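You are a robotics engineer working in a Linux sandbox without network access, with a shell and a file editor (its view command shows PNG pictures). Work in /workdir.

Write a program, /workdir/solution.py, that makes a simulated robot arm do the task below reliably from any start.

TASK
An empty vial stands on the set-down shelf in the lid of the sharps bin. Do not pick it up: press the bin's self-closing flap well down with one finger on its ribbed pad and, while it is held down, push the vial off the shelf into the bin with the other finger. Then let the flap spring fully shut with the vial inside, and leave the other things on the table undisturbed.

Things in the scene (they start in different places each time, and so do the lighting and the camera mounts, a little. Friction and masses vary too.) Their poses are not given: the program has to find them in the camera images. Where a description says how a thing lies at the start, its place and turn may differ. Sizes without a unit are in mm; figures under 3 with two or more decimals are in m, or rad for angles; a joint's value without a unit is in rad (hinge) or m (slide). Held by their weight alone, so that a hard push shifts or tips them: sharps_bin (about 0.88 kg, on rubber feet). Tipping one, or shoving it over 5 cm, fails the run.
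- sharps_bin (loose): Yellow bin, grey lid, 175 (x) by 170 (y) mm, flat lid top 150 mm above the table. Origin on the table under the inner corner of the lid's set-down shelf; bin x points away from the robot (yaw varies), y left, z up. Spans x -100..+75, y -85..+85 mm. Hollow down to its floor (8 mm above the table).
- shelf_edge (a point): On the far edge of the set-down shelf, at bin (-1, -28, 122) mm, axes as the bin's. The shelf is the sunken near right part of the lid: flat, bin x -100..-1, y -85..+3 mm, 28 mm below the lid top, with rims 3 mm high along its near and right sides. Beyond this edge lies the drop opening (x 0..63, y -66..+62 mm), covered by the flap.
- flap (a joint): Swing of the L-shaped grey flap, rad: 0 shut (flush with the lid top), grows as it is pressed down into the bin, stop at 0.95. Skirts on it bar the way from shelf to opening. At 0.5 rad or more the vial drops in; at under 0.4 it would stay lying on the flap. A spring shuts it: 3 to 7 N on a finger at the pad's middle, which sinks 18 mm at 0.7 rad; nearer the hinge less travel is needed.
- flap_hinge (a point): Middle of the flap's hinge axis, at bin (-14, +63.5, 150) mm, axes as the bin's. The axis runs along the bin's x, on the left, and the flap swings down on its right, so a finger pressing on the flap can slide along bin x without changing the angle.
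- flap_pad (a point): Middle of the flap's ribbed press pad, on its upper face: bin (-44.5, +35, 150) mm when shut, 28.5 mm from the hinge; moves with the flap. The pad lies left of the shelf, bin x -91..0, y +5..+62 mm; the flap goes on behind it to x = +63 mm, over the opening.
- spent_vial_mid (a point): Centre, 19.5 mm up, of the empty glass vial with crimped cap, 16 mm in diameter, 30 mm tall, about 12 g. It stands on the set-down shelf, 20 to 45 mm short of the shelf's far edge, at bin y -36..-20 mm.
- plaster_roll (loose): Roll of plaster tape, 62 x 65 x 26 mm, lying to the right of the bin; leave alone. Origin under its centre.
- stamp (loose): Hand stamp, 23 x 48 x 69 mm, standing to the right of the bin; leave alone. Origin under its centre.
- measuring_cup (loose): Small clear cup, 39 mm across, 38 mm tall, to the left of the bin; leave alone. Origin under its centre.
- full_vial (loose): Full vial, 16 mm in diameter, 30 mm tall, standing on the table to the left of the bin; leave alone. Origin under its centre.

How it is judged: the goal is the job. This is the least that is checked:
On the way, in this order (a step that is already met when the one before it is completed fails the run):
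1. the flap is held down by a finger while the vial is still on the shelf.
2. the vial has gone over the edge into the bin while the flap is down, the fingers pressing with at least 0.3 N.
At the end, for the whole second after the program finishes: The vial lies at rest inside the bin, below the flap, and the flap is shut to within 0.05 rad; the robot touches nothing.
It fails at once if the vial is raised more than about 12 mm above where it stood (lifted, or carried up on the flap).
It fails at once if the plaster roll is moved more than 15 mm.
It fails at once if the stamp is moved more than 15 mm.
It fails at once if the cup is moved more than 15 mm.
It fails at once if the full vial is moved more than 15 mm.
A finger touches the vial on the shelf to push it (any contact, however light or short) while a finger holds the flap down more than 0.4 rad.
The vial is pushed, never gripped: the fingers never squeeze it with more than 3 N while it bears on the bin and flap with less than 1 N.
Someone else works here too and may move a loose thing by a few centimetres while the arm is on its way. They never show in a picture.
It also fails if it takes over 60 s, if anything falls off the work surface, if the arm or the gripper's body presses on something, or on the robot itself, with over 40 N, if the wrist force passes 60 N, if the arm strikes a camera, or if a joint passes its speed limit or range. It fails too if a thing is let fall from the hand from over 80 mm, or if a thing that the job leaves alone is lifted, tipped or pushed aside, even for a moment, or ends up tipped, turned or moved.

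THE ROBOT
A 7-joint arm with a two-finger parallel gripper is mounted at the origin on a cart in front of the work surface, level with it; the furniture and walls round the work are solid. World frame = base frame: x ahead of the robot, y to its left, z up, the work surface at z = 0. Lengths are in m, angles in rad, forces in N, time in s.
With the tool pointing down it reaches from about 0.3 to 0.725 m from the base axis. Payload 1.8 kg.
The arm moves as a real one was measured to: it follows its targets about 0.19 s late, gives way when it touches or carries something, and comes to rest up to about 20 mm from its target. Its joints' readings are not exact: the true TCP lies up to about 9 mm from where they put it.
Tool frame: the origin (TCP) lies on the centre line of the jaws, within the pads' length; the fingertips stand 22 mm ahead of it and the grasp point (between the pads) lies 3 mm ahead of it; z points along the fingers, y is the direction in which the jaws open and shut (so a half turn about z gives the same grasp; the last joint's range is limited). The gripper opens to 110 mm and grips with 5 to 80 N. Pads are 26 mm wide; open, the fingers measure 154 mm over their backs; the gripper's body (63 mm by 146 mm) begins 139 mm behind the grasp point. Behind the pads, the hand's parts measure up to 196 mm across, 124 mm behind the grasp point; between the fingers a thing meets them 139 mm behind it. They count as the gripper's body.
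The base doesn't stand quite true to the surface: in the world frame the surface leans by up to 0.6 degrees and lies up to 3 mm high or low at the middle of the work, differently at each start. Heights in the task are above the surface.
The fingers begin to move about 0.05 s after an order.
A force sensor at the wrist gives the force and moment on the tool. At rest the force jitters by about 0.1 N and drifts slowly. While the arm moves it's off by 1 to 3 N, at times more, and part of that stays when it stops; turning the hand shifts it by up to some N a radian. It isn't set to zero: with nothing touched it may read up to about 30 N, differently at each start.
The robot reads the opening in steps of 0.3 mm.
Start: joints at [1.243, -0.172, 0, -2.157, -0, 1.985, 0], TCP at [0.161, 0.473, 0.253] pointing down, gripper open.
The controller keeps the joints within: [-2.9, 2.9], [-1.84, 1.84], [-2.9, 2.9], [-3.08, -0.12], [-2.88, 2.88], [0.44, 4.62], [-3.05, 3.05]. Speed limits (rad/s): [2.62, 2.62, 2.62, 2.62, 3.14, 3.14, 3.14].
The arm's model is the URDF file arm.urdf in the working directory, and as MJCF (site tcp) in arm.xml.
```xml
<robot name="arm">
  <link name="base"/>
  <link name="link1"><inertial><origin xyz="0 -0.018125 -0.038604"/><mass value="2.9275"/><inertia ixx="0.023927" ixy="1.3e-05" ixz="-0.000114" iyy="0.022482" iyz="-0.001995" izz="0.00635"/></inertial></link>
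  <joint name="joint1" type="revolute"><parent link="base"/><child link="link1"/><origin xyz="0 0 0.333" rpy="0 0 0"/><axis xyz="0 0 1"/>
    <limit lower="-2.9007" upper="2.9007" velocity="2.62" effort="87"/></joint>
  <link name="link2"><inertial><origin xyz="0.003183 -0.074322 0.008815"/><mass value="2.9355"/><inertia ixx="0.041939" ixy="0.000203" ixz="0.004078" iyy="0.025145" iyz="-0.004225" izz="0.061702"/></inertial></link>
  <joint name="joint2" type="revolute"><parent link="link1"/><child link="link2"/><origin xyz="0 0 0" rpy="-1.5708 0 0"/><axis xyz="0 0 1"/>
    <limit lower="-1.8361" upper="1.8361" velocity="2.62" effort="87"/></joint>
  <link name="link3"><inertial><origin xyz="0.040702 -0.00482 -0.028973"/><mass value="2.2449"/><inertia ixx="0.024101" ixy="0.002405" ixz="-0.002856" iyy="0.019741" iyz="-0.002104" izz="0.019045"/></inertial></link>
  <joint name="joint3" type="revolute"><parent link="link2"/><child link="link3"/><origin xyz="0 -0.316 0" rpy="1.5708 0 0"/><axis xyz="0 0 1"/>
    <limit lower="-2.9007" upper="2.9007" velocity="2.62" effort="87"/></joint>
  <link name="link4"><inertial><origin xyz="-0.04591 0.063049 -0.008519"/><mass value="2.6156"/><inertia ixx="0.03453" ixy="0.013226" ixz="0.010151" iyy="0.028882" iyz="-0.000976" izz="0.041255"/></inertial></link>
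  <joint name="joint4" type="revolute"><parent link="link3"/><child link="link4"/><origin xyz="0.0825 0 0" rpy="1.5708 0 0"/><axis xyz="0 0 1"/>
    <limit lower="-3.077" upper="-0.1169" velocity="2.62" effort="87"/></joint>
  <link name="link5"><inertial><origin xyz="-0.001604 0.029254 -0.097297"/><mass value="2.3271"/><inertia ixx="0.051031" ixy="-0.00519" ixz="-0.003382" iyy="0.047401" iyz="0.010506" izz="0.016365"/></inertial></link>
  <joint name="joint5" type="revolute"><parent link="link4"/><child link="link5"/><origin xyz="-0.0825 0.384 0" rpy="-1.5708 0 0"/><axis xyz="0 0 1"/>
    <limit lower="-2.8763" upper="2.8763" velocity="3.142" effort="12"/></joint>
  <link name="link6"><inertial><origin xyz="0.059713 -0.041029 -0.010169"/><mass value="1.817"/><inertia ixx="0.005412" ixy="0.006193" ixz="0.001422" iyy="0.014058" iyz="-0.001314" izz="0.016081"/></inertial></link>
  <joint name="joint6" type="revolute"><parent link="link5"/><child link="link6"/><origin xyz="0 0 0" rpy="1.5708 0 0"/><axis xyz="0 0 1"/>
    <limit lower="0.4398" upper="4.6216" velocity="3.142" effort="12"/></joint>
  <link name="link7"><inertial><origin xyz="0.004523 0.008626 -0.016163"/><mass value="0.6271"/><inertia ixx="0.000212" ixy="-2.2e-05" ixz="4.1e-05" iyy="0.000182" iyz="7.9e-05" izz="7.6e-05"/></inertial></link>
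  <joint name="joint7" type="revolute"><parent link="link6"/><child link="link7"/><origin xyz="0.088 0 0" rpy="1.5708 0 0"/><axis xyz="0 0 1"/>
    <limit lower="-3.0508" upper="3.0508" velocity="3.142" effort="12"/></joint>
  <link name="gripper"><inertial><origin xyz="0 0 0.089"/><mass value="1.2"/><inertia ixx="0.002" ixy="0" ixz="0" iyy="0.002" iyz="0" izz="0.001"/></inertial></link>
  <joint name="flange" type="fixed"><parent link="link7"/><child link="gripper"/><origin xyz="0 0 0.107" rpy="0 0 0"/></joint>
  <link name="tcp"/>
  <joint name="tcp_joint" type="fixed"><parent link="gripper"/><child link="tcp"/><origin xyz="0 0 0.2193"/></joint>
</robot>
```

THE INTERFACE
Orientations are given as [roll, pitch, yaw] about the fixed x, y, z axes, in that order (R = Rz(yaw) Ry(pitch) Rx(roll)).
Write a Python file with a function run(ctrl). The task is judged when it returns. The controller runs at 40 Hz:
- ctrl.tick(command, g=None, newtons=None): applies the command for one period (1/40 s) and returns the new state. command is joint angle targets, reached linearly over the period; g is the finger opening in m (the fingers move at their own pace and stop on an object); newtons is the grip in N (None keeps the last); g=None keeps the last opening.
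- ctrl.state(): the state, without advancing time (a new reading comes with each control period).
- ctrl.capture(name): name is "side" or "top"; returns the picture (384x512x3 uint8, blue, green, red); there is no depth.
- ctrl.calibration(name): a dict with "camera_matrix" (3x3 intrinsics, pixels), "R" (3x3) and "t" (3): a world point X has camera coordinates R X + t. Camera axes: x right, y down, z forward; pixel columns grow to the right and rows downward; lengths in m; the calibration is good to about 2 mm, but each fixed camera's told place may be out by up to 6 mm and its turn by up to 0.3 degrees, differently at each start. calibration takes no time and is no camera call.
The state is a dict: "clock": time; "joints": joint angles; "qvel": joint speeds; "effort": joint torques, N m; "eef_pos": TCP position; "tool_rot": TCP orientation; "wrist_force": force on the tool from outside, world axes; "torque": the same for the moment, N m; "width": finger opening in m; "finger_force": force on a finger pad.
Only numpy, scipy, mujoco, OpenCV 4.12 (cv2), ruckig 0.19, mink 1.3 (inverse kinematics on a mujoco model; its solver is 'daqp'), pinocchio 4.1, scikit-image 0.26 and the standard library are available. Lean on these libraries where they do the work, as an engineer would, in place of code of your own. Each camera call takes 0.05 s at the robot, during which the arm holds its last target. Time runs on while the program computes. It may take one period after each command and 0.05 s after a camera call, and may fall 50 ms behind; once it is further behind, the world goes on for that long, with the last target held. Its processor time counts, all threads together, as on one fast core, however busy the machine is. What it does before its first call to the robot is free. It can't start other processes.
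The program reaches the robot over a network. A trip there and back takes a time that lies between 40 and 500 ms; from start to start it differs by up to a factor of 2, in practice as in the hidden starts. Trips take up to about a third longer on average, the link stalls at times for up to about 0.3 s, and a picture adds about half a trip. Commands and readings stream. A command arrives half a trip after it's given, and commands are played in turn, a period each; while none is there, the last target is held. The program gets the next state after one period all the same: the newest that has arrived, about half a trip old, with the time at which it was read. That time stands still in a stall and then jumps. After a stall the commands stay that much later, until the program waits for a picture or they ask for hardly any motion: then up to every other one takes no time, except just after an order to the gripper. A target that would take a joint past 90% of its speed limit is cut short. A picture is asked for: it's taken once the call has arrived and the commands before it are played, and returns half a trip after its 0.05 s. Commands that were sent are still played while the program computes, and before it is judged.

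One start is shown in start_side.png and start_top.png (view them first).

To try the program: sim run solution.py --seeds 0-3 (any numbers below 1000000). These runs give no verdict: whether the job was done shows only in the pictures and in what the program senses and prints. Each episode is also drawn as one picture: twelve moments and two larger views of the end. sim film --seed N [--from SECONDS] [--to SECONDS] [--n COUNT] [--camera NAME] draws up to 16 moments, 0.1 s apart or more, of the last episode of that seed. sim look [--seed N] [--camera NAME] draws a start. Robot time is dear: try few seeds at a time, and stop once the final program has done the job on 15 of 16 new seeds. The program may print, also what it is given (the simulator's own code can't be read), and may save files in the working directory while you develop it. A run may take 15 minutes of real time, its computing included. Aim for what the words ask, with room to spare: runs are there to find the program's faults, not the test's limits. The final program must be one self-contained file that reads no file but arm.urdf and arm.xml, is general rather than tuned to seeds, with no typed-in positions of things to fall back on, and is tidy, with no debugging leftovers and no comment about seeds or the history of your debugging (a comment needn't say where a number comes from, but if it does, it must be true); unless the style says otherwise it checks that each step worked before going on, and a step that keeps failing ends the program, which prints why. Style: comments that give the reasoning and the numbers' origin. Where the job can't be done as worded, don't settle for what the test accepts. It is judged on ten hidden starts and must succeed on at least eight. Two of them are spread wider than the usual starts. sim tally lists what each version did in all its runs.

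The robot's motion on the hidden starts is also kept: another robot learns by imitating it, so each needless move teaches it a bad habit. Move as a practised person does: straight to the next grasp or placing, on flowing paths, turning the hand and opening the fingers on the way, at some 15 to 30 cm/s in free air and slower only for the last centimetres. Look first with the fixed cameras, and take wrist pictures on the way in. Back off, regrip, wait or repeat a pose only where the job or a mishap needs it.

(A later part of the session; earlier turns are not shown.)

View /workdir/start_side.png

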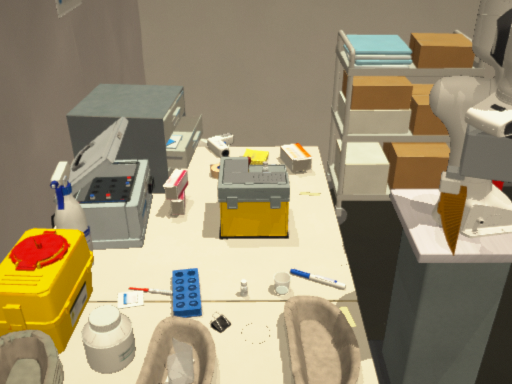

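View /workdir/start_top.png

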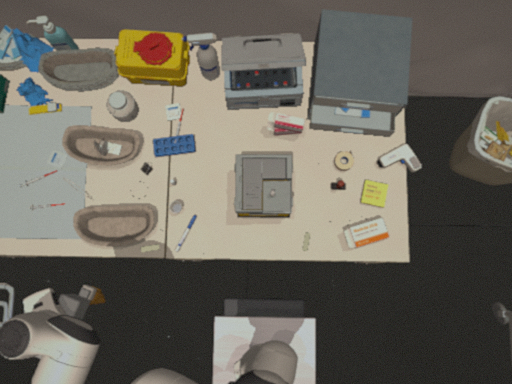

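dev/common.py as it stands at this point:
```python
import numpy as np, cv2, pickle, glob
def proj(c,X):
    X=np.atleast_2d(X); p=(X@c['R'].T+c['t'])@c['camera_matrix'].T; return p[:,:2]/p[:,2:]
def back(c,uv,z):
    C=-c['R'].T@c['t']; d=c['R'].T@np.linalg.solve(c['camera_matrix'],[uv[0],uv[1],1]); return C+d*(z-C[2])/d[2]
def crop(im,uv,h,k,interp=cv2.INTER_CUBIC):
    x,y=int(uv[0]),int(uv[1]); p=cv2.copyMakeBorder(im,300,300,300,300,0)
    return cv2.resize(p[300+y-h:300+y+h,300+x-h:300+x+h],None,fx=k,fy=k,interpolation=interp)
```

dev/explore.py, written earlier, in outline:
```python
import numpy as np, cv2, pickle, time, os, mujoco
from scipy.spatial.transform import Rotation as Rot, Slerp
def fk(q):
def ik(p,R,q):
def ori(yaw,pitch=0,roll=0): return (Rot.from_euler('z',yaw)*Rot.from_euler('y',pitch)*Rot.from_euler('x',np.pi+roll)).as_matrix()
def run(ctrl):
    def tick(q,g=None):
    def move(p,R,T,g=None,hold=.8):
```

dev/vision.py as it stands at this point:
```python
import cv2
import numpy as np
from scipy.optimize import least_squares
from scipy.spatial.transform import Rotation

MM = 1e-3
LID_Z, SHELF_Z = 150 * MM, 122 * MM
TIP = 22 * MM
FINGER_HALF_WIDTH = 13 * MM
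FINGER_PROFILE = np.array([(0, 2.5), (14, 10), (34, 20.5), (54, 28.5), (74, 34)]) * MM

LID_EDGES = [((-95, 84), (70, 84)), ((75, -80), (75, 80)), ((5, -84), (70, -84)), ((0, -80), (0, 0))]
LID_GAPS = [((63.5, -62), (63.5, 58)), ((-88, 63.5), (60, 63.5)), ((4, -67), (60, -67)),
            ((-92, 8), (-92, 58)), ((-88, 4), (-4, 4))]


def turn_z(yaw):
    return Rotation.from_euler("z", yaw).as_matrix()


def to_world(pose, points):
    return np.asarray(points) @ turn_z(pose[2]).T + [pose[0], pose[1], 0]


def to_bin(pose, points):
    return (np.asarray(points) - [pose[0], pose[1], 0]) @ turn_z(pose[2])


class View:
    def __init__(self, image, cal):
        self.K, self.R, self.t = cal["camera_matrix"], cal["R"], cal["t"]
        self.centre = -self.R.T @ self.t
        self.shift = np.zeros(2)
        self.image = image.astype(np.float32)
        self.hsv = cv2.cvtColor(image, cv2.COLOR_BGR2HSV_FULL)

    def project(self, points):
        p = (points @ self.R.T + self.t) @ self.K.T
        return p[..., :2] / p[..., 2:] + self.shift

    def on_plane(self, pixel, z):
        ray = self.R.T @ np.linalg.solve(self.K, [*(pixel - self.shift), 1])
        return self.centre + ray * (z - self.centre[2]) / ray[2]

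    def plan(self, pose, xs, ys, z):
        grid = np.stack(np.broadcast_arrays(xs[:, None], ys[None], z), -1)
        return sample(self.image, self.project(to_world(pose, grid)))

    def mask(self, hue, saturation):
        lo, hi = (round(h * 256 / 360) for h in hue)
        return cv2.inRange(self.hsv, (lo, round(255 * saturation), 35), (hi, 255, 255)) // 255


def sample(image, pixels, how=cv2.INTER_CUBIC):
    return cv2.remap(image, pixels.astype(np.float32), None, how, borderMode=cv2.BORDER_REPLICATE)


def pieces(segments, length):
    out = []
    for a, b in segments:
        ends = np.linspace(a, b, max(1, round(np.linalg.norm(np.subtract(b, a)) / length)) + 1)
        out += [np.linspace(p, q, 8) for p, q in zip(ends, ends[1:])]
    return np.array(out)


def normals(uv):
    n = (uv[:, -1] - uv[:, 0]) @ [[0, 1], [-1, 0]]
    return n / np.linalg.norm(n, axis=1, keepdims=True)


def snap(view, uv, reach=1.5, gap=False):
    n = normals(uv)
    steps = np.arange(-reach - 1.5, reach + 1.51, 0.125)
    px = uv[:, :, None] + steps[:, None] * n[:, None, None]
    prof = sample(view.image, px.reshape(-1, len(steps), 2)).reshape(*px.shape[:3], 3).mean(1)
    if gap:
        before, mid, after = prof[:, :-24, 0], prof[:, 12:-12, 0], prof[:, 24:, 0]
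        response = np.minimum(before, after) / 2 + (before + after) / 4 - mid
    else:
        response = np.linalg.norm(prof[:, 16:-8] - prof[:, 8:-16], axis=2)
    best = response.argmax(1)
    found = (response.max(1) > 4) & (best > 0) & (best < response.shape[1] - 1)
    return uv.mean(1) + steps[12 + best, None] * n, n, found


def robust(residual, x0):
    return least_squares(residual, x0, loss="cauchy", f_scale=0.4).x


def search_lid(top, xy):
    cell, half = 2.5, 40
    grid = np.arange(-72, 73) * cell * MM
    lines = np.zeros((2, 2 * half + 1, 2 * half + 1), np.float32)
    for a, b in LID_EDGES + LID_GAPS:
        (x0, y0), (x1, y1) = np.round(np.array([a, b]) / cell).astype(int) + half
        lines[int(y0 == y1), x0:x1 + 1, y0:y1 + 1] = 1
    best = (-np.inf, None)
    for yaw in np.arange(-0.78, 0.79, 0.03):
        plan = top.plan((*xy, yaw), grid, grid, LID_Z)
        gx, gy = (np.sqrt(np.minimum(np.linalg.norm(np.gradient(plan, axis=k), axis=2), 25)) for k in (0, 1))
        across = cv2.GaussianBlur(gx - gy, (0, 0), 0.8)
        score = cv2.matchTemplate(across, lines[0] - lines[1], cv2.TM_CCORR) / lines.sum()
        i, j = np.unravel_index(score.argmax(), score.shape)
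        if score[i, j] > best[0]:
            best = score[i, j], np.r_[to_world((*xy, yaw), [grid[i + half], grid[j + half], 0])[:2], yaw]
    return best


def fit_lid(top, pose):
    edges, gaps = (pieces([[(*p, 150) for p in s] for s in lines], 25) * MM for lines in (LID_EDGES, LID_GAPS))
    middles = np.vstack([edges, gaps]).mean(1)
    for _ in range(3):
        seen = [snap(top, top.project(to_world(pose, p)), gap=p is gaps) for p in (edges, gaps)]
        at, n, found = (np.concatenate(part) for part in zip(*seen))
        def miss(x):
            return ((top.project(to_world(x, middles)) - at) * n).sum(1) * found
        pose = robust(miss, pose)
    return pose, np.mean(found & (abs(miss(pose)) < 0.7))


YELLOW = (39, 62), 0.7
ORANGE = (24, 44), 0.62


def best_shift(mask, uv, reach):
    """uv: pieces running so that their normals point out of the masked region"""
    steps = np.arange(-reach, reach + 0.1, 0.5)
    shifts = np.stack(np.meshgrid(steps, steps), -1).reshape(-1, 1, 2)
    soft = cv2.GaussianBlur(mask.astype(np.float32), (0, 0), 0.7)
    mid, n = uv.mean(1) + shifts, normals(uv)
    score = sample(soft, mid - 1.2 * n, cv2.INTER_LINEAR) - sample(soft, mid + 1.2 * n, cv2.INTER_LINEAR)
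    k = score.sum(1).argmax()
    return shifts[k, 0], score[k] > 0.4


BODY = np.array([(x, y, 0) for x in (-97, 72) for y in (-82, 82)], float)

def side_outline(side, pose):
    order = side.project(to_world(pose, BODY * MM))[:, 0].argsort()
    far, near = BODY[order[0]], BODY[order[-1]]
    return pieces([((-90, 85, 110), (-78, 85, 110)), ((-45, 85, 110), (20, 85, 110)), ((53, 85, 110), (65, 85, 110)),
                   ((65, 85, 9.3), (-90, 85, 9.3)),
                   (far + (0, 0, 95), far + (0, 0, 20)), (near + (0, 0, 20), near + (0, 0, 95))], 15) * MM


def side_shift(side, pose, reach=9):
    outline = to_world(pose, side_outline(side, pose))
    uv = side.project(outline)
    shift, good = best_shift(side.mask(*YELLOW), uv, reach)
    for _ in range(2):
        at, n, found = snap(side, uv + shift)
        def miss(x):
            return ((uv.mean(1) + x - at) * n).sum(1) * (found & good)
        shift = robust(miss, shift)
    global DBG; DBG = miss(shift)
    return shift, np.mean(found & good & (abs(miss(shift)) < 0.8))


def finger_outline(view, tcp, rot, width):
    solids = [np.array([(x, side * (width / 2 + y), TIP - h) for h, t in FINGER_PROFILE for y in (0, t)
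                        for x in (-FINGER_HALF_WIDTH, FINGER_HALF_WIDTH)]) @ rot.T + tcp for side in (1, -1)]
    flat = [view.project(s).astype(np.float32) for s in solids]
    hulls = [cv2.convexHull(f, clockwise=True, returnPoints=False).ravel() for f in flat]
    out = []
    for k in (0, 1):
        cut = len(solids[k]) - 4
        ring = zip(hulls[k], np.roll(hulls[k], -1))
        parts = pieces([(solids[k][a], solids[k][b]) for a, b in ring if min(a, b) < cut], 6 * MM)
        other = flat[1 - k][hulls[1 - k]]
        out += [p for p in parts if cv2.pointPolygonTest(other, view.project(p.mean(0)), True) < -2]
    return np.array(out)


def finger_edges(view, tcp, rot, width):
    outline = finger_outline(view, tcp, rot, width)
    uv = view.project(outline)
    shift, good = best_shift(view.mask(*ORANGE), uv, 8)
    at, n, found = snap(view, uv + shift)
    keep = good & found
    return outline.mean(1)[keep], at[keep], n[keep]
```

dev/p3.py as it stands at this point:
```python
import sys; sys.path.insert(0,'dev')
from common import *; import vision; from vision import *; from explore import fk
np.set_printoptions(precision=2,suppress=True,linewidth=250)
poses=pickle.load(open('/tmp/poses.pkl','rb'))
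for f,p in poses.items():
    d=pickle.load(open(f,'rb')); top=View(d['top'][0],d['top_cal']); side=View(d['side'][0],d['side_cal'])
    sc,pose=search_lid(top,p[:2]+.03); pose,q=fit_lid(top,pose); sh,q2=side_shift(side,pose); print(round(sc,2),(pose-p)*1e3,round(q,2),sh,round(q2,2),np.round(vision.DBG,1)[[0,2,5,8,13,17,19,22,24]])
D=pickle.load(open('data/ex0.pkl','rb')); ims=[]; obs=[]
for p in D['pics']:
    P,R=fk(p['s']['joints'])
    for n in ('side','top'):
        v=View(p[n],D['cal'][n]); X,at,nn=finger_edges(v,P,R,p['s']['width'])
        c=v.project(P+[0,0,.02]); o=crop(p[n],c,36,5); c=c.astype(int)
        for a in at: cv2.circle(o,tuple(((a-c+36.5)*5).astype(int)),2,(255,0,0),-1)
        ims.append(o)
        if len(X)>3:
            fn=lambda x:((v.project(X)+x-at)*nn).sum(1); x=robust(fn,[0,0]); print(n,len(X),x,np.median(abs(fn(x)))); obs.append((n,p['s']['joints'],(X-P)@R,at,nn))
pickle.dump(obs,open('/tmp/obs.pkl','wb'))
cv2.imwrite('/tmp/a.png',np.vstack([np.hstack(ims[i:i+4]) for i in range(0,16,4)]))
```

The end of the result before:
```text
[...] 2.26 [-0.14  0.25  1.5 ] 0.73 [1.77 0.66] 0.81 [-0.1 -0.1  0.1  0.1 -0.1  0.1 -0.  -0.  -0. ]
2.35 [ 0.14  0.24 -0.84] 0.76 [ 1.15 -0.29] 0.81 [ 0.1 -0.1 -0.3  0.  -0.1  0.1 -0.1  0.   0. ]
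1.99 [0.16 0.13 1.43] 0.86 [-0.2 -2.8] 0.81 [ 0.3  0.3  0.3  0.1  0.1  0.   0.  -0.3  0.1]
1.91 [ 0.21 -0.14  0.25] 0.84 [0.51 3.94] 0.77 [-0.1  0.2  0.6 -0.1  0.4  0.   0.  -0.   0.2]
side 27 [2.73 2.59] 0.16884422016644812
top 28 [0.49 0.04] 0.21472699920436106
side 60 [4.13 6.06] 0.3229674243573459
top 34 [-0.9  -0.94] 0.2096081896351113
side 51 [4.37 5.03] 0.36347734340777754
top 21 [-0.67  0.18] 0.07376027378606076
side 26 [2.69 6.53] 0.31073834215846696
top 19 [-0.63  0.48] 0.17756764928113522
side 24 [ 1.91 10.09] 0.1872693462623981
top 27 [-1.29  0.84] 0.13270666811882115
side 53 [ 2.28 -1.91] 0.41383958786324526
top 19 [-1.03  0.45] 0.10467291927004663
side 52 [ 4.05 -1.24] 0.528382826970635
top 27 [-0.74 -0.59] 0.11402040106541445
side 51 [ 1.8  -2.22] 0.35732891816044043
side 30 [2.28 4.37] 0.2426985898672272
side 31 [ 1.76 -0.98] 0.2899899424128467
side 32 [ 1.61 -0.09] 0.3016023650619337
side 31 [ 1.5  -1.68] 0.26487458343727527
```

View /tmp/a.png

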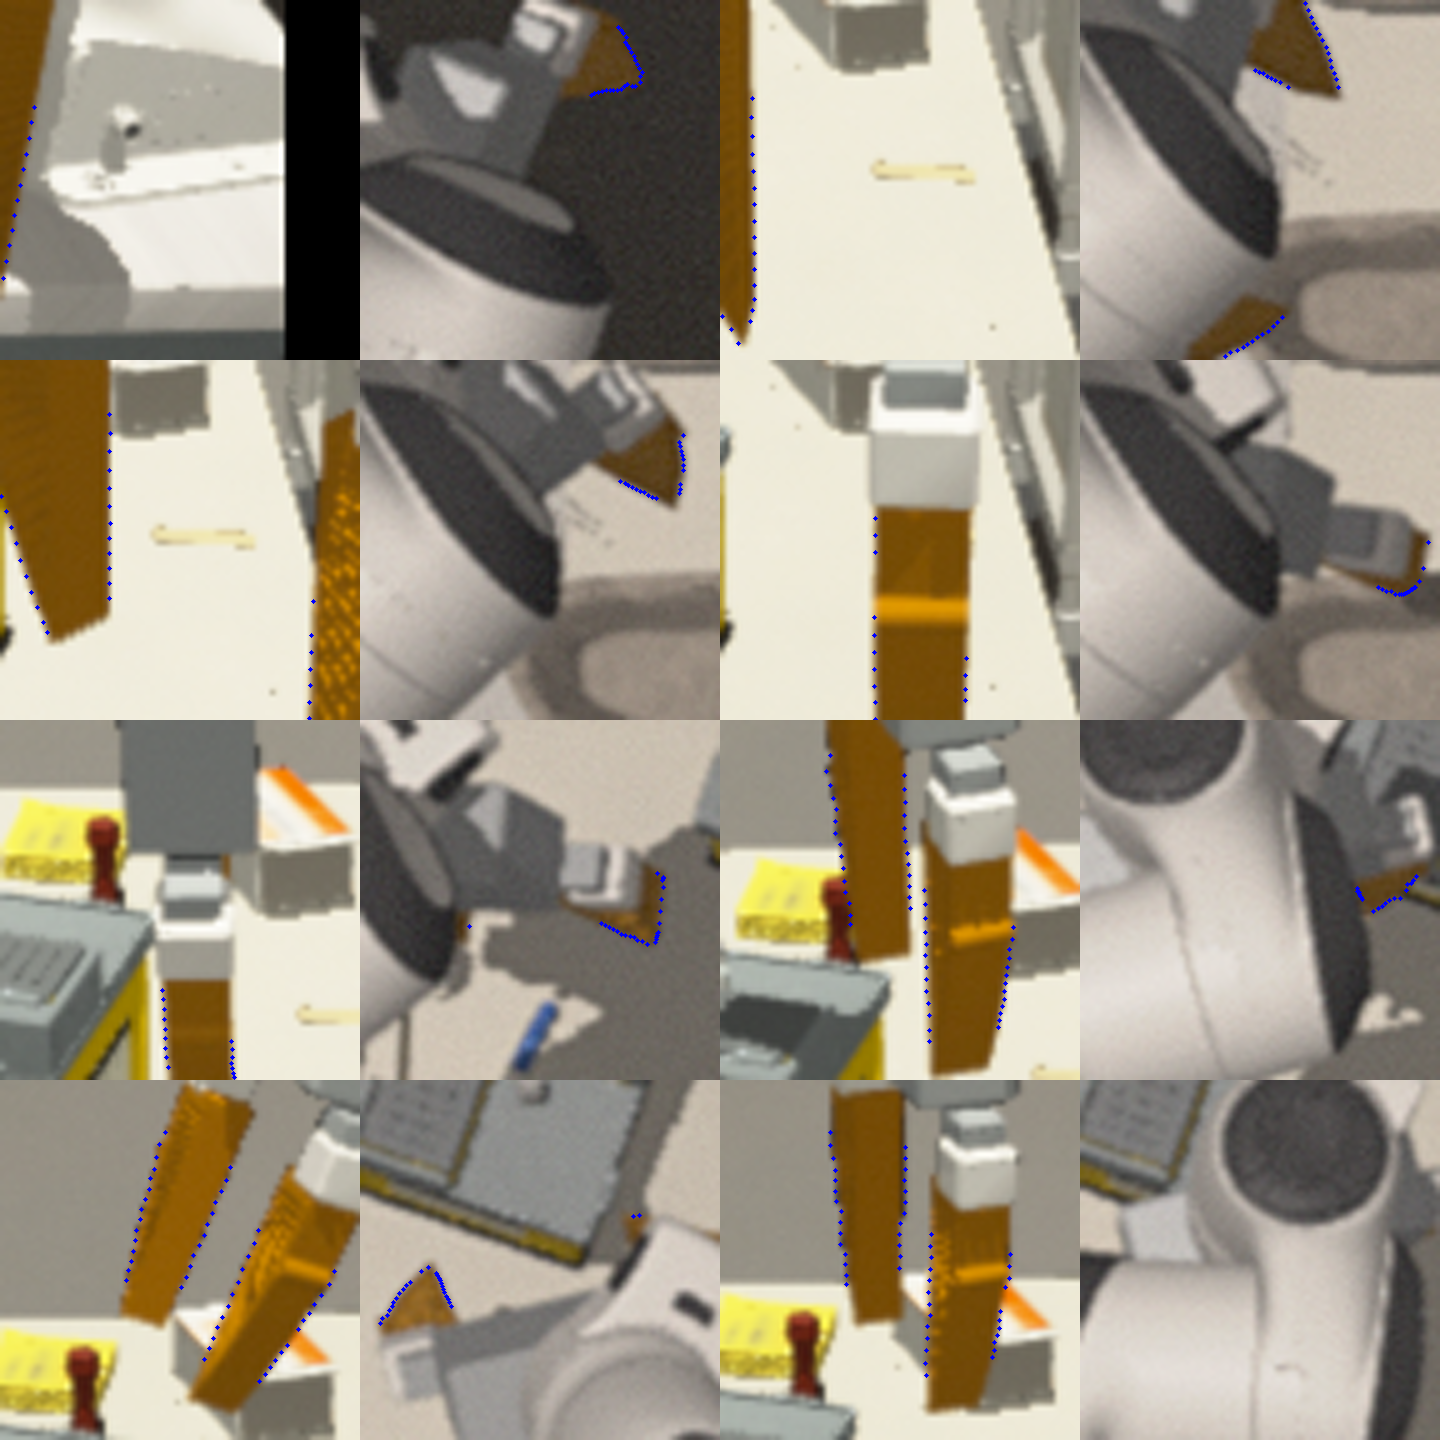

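```bash
cd /workdir; python - <<'E'
s=open('dev/vision.py').read()
s=s.replace("""    score = sample(soft, mid - 1.2 * n, cv2.INTER_LINEAR) - sample(soft, mid + 1.2 * n, cv2.INTER_LINEAR)
    k = score.sum(1).argmax()
""","""    score = sample(soft, mid - 1.5 * n, cv2.INTER_LINEAR) - sample(soft, mid + 1.5 * n, cv2.INTER_LINEAR)
    weight = 1 / (2 + (n @ n.T > 0.85).sum(1))
    k = (score @ weight).argmax()
""").replace("ORANGE = (24, 44), 0.62","ORANGE = (24, 44), 0.55").replace("YELLOW = (39, 62), 0.7","YELLOW = (39, 62), 0.6")
open('dev/vision.py','w').write(s)
E
python dev/p3.py; python -c "
import sys; sys.path.insert(0,'dev')
from common import *
D=pickle.load(open('data/ex0.pkl','rb'))
for n in('side','top'):
  h=cv2.cvtColor(D['pics'][6][n],cv2.COLOR_BGR2HSV_FULL)[100:300,200:340]; m=h[...,1]>150
  print(np.bincount(h[m][:,0])[15:45], np.arange(15,45)*360//256)
"
```

View /tmp/a.png

```text
1.99 [ 0.27  0.03 -4.9 ] 0.97 [-2.05 -1.51] 0.81 [-0.1  0.1  0.2 -0.1  0.1  0.   0.  -0.   0.1]
2.29 [ 0.22  0.07 -0.29] 0.86 [0.1  0.82] 0.65 [ 0.4  0.  -0.4 -0.  -0.   0.   0.   0.1  0. ]
2.33 [-0.11 -0.35 -1.53] 0.89 [3.31 2.64] 0.81 [-0.1 -0.   0.2  0.   0.   0.2  0.2  1.5  1.5]
2.23 [-0.12 -0.04 -4.59] 0.81 [0.  3.7] 0.85 [ 0.1 -0.   0.2  0.   0.   0.4  0.2  0.8  1. ]
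2.03 [ 0.08 -0.06 -1.09] 0.97 [-0.46  1.07] 0.88 [-0.   0.1 -0.   0.   0.1  0.4  0.1  0.3  0. ]
2.27 [0.18 0.7  2.16] 0.89 [-1.98  0.51] 0.81 [ 0.3  0.4  0.5 -0.   0.2  0.1  0.2  1.3  1. ]
2.26 [-0.14  0.25  1.5 ] 0.73 [1.72 0.67] 0.81 [-0.1 -0.1  0.1  0.1 -0.1  0.   0.  -0.  -0. ]
2.35 [ 0.14  0.24 -0.84] 0.76 [ 0.89 -0.31] 0.96 [ 0.1 -0.  -0.3  0.  -0.1  0.4  0.2  0.5  0.1]
1.99 [0.16 0.13 1.43] 0.86 [ 1.49 -3.04] 0.77 [ 0.1  0.3  0.3  0.2  0.  -0.1  0.1  1.4  0. ]
1.91 [ 0.21 -0.14  0.25] 0.84 [0.83 3.9 ] 0.81 [-0.2  0.3  0.6 -0.1  0.3  0.6  0.8  0.4  0.5]
side 26 [2.75 2.8 ] 0.17103282826854205
top 28 [0.47 0.06] 0.20365983957713135
side 61 [4.14 6.02] 0.35559044199698636
top 46 [-0.95 -0.74] 0.3048035212695718
side 51 [4.39 5.22] 0.35170605509007097
top 21 [-0.67  0.18] 0.07376027378606076
side 30 [2.72 6.53] 0.3607718377927027
top 20 [-0.56  0.47] 0.23266743651338323
side 31 [2.19 5.03] 0.3216012774088983
top 32 [-1.18  0.84] 0.18702956875566631
side 54 [2.41 4.75] 0.6375264622524968
top 19 [-1.04  0.46] 0.07234348230469441
side 53 [2.28 4.56] 0.41249984147462265
top 32 [-0.81 -0.67] 0.10439410118858178
side 51 [2.   0.91] 0.555393256196369
side 32 [2.24 4.33] 0.3075313078482545
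side 33 [2.03 2.9 ] 0.397846942518967
side 36 [1.8  3.24] 0.3743255390301977
side 33 [2.34 4.62] 0.27358505294969226
[   2    0    2    2    3    2    3    7    7   50   71  176  745  230
    4    7    4   13   18   72 1403  631   55   10   11   34   68    1
    0    0] [21 22 23 25 26 28 29 30 32 33 35 36 37 39 40 42 43 45 46 47 49 50 52 53
 54 56 57 59 60 61]
[ 0  0  0  0  0  0  0  0  3 14 32 35  3  0  0  0  2 11 26 19  7  0  0  0
  0  0  0  0  0  0] [21 22 23 25 26 28 29 30 32 33 35 36 37 39 40 42 43 45 46 47 49 50 52 53
 54 56 57 59 60 61]
```

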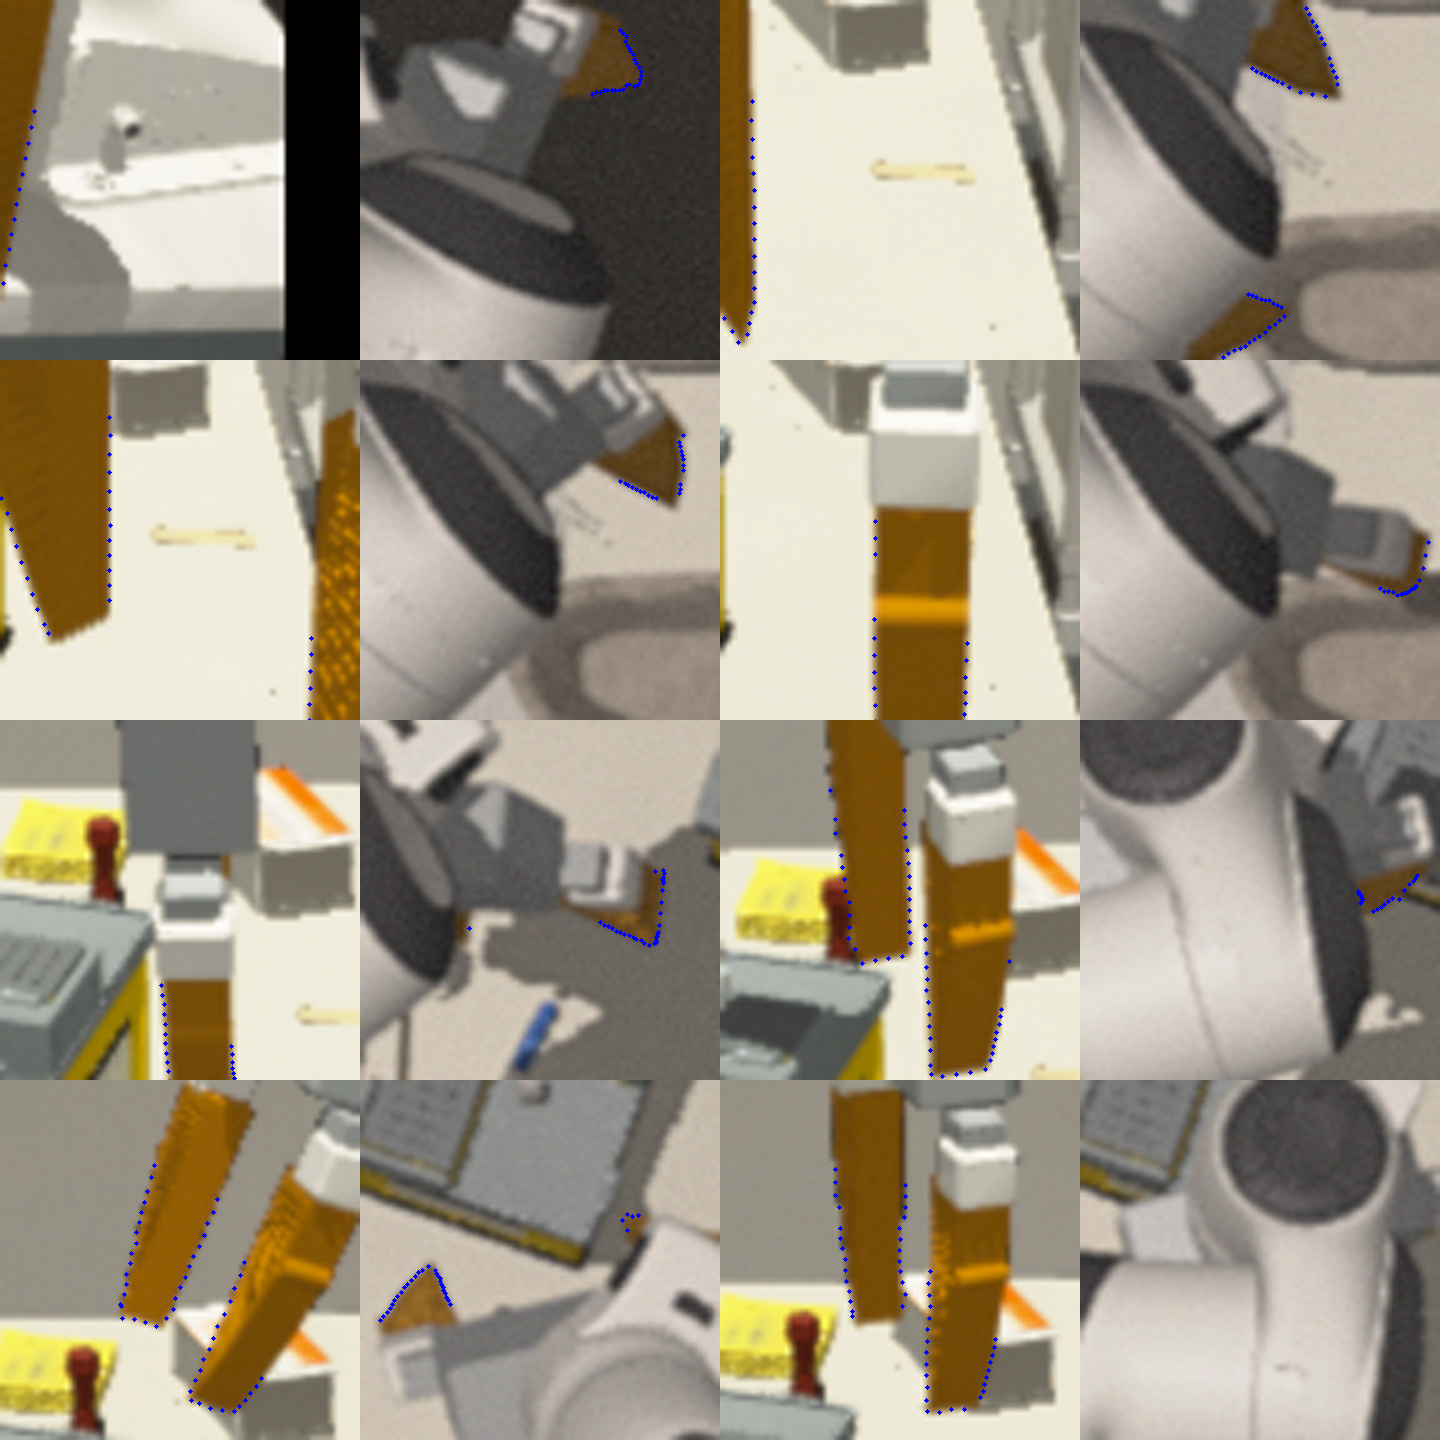

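```bash
cd /workdir; sed -i 's/^YELLOW = .*/YELLOW = (43, 62), 0.6/; s/^ORANGE = .*/ORANGE = (25, 43), 0.55/' dev/vision.py; cat > dev/p4.py <<'E'
import sys; sys.path.insert(0,'dev')
from common import *; import vision; from vision import *; from explore import fk
np.set_printoptions(precision=2,suppress=True,linewidth=250)
D=pickle.load(open('data/ex0.pkl','rb')); obs=[]
for i,p in enumerate(D['pics']):
    P,R=fk(p['s']['joints'])
    for n in ('side','top'):
        v=View(p[n],D['cal'][n]); X,at,nn=finger_edges(v,P,R,p['s']['width'])
        if len(X)>10: obs.append((i,n,p['s']['joints'],(X-P)@R,at,nn,v))
def res(x,each=False):
    out=[]
    for i,n,q,X,at,nn,v in obs:
        P,R=fk(q+x[:7]*.01); c=x[7:13] if n=='side' else x[13:19]
        X=X.copy(); X[:,0]+=np.sign(X[:,0])*(abs(X[:,0])>.0125)*x[19]*1e-3; X[:,2]+=x[20]*1e-3
        W=X@R.T+P; W=Rotation.from_rotvec(c[3:]*.003).apply(W-v.centre)+v.centre+c[:3]*.004
        out.append(((v.project(W)-at)*nn).sum(1)+(x[21] if n=='side' else x[22]))
    return out if each else np.r_[np.concatenate(out),x*.3]
x=least_squares(res,np.zeros(23),loss='soft_l1',f_scale=.5).x; x=least_squares(res,x,loss='cauchy',f_scale=.4).x
print('dq mrad',x[:7]*10,'cam',x[7:19],x[19:])
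for o,r in zip(obs,res(x,True)):
    s=least_squares(lambda s:r+o[5]@s,[0,0],loss='soft_l1',f_scale=.4).x; P,R=fk(o[2]);P2,R2=fk(o[2]+x[:7]*.01)
    print(o[0],o[1],len(r),s,np.median(abs(r)).round(2),(P2-P)*1e3,np.degrees(Rotation.from_matrix(R2@R.T).as_rotvec()))
# bin side features
poses=pickle.load(open('/tmp/poses.pkl','rb'))
for f,p in sorted(poses.items(),key=lambda a:a[1][2]):
    d=pickle.load(open(f,'rb')); side=View(d['side'][0],d['side_cal']); sh,_=side_shift(side,p); side.shift=sh
    segs=[((x,87,104),(x,87,94)) for x in(50,25,-50,-75)]
    o=side.project(to_world(p,BODY*MM))[:,0].argsort()
    for b in (BODY[o[0]],BODY[o[-1]]): segs+=[(b+(0,0,90),b+(0,0,60)),(b+(0,0,50),b+(0,0,20))]
    for b in (BODY[o[0]],BODY[o[-1]]): b=b+np.sign(b)*3; segs+=[(b+(0,0,120),b+(0,0,112))]
    uv=side.project(to_world(p,pieces(segs,100)*MM)); at,n,fo=snap(side,uv,2.5); e=(at-uv.mean(1))[:,0]*2.2; print(round(p[2],2),e-e[:4].mean())
E
python dev/p4.py
```

```text
dq mrad [-0.61  9.98 -0.14 -0.84 17.5  -2.81 26.36] cam [-0.39 -0.58 -0.01  1.89  1.21  0.51  0.78  0.33  0.63 -0.03 -0.04 -0.98] [-0.28 -0.99 -0.04 -0.23]
0 side 26 [0.05 0.05] 0.09 [-4.7  -0.62 -5.56] [-0.46  1.1  -1.97]
0 top 28 [0.09 0.03] 0.25 [-4.7  -0.62 -5.56] [-0.46  1.1  -1.97]
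1 side 61 [-0.   -0.12] 0.19 [-4.51  2.62 -7.33] [ 0.13  1.26 -1.64]
1 top 46 [-0.05 -0.04] 0.14 [-4.51  2.62 -7.33] [ 0.13  1.26 -1.64]
2 side 51 [ 0.  -0.1] 0.08 [-4.5   2.62 -7.33] [ 0.13  1.26 -1.64]
2 top 21 [-0.15 -0.15] 0.13 [-4.5   2.62 -7.33] [ 0.13  1.26 -1.64]
3 side 30 [-0.18  0.32] 0.25 [-4.5   2.62 -7.33] [ 0.13  1.26 -1.64]
3 top 20 [ 0.72 -0.12] 0.14 [-4.5   2.62 -7.33] [ 0.13  1.26 -1.64]
4 side 31 [-0.18 -0.17] 0.27 [-4.86  2.37 -6.87] [ 0.32  0.67 -1.94]
4 top 32 [0.07 0.06] 0.12 [-4.86  2.37 -6.87] [ 0.32  0.67 -1.94]
5 side 54 [-0.01  0.06] 0.13 [-3.5   3.19 -5.87] [ 0.58  0.98 -2.01]
5 top 19 [-0.06  0.02] 0.16 [-3.5   3.19 -5.87] [ 0.58  0.98 -2.01]
6 side 53 [-0.03  0.17] 0.12 [-1.96  1.52 -5.42] [ 1.43  0.94 -2.  ]
6 top 32 [-0.01  0.06] 0.08 [-1.96  1.52 -5.42] [ 1.43  0.94 -2.  ]
7 side 51 [-0.01 -0.11] 0.17 [-2.63  3.56 -5.31] [ 0.86  0.82 -2.1 ]
8 side 32 [ 0.03 -0.02] 0.11 [-2.63  3.56 -5.31] [ 0.86  0.82 -2.1 ]
9 side 33 [-0.08 -0.01] 0.14 [-2.74  3.52 -5.88] [ 0.84  0.84 -2.08]
10 side 37 [ 0.05 -0.09] 0.17 [-2.38  3.94 -5.92] [ 0.87  0.85 -2.  ]
11 side 33 [-0.02 -0.1 ] 0.13 [-2.69  3.75 -5.82] [ 0.81  0.84 -2.06]
-0.34 [-2.88 -0.96  1.51  2.33  1.78  1.51 -1.52 -1.52 -0.14 -1.79]
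-0.29 [-2.75 -0.83  1.1   2.47  2.47  2.75 -0.27 -0.27  0.83 -0.82]
-0.28 [-2.33 -1.24  0.96  2.61  2.33  1.78 -0.14  0.41  0.69  0.69]
-0.19 [-3.02 -1.92  1.37  3.57  2.2   1.37  1.1   0.55  1.37  0.  ]
-0.15 [-2.74 -1.92  1.65  3.02  1.92  1.1   0.55  0.55  1.1   5.77]
-0.08 [-2.82 -2.27  2.13  2.96  1.58  1.31  2.68  2.68  0.48  4.05]
0.06 [-3.09 -1.71  1.58  3.22  0.48  0.76 -0.07 -0.61  0.48 -0.07]
0.19 [-2.13 -1.3   0.89  2.54  1.17  1.17 -1.57 -1.03  0.35 -1.3 ]
0.2 [-3.09 -0.89  1.31  2.68  2.13  2.4  -1.72 -1.17  1.31 -1.17]
0.32 [-1.58 -1.31  0.89  1.99  3.92  4.19 -1.3  -0.75  2.55 -1.3 ]
```

```bash
cd /workdir; cat > dev/p5.py <<'E'
import sys; sys.path.insert(0,'dev')
from common import *; import vision; from vision import *
poses=pickle.load(open('/tmp/poses.pkl','rb')); out=[];o2=[]
for f,p in poses.items():
    d=pickle.load(open(f,'rb')); top=View(d['top'][0],d['top_cal']); side=View(d['side'][0],d['side_cal']); side.shift=side_shift(side,p)[0]
    pl=top.plan(p,np.arange(0,-.075,-.00025),np.arange(.005,-.07,-.00025),.152); out.append(np.clip((pl-np.median(pl,(0,1)))*2.5+128,0,255).astype(np.uint8))
    X,Z=np.meshgrid(np.arange(0,-.075,-.00025),np.arange(.18,.105,-.00025))
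    o2.append(np.clip(sample(side.image,side.project(to_world(p,np.stack([X,X*0-.028,Z],-1)))),0,255).astype(np.uint8))
cv2.imwrite('/tmp/a.png',np.vstack([np.hstack(out[:5]),np.hstack(o2[:5]),np.hstack(out[5:]),np.hstack(o2[5:])]))
E
python dev/p5.py
```

View /tmp/a.png

```text
Traceback (most recent call last):
  File "/workdir/dev/p5.py", line 9, in <module>
    cv2.imwrite('/tmp/a.png',np.vstack([np.hstack(out[:5]),np.hstack(o2[:5]),np.hstack(out[5:]),np.hstack(o2[5:])]))
                             ~~~~~~~~~^^^^^^^^^^^^^^^^^^^^^^^^^^^^^^^^^^^^^^^^^^^^^^^^^^^^^^^^^^^^^^^^^^^^^^^^^^^^^
ValueError: all the input array dimensions except for the concatenation axis must match exactly, but along dimension 1, the array at index 0 has size 1505 and the array at index 1 has size 1500
```

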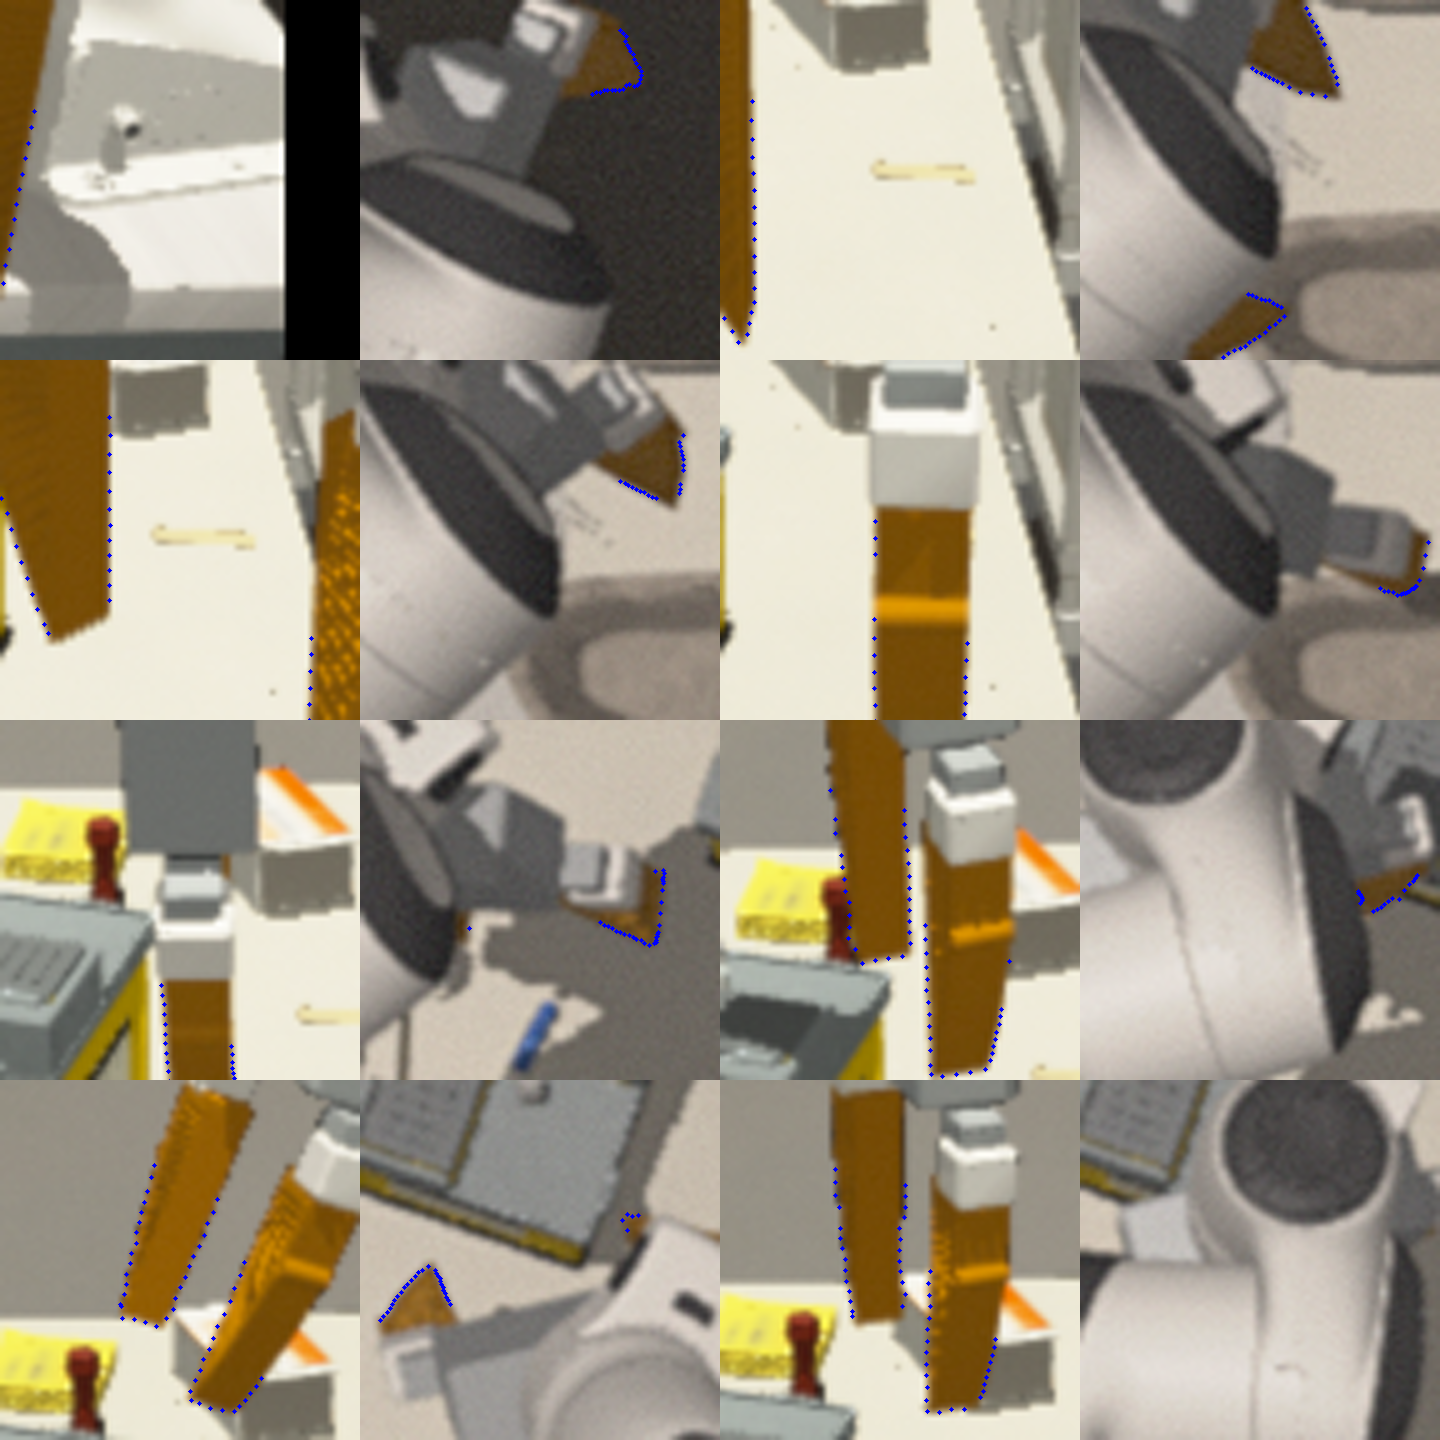

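```bash
cd /workdir; sed -i 's/np.arange(.005,-.07,-.00025)/np.arange(0,-.075,-.00025)+.005/' dev/p5.py; python dev/p5.py
```

View /tmp/a.png

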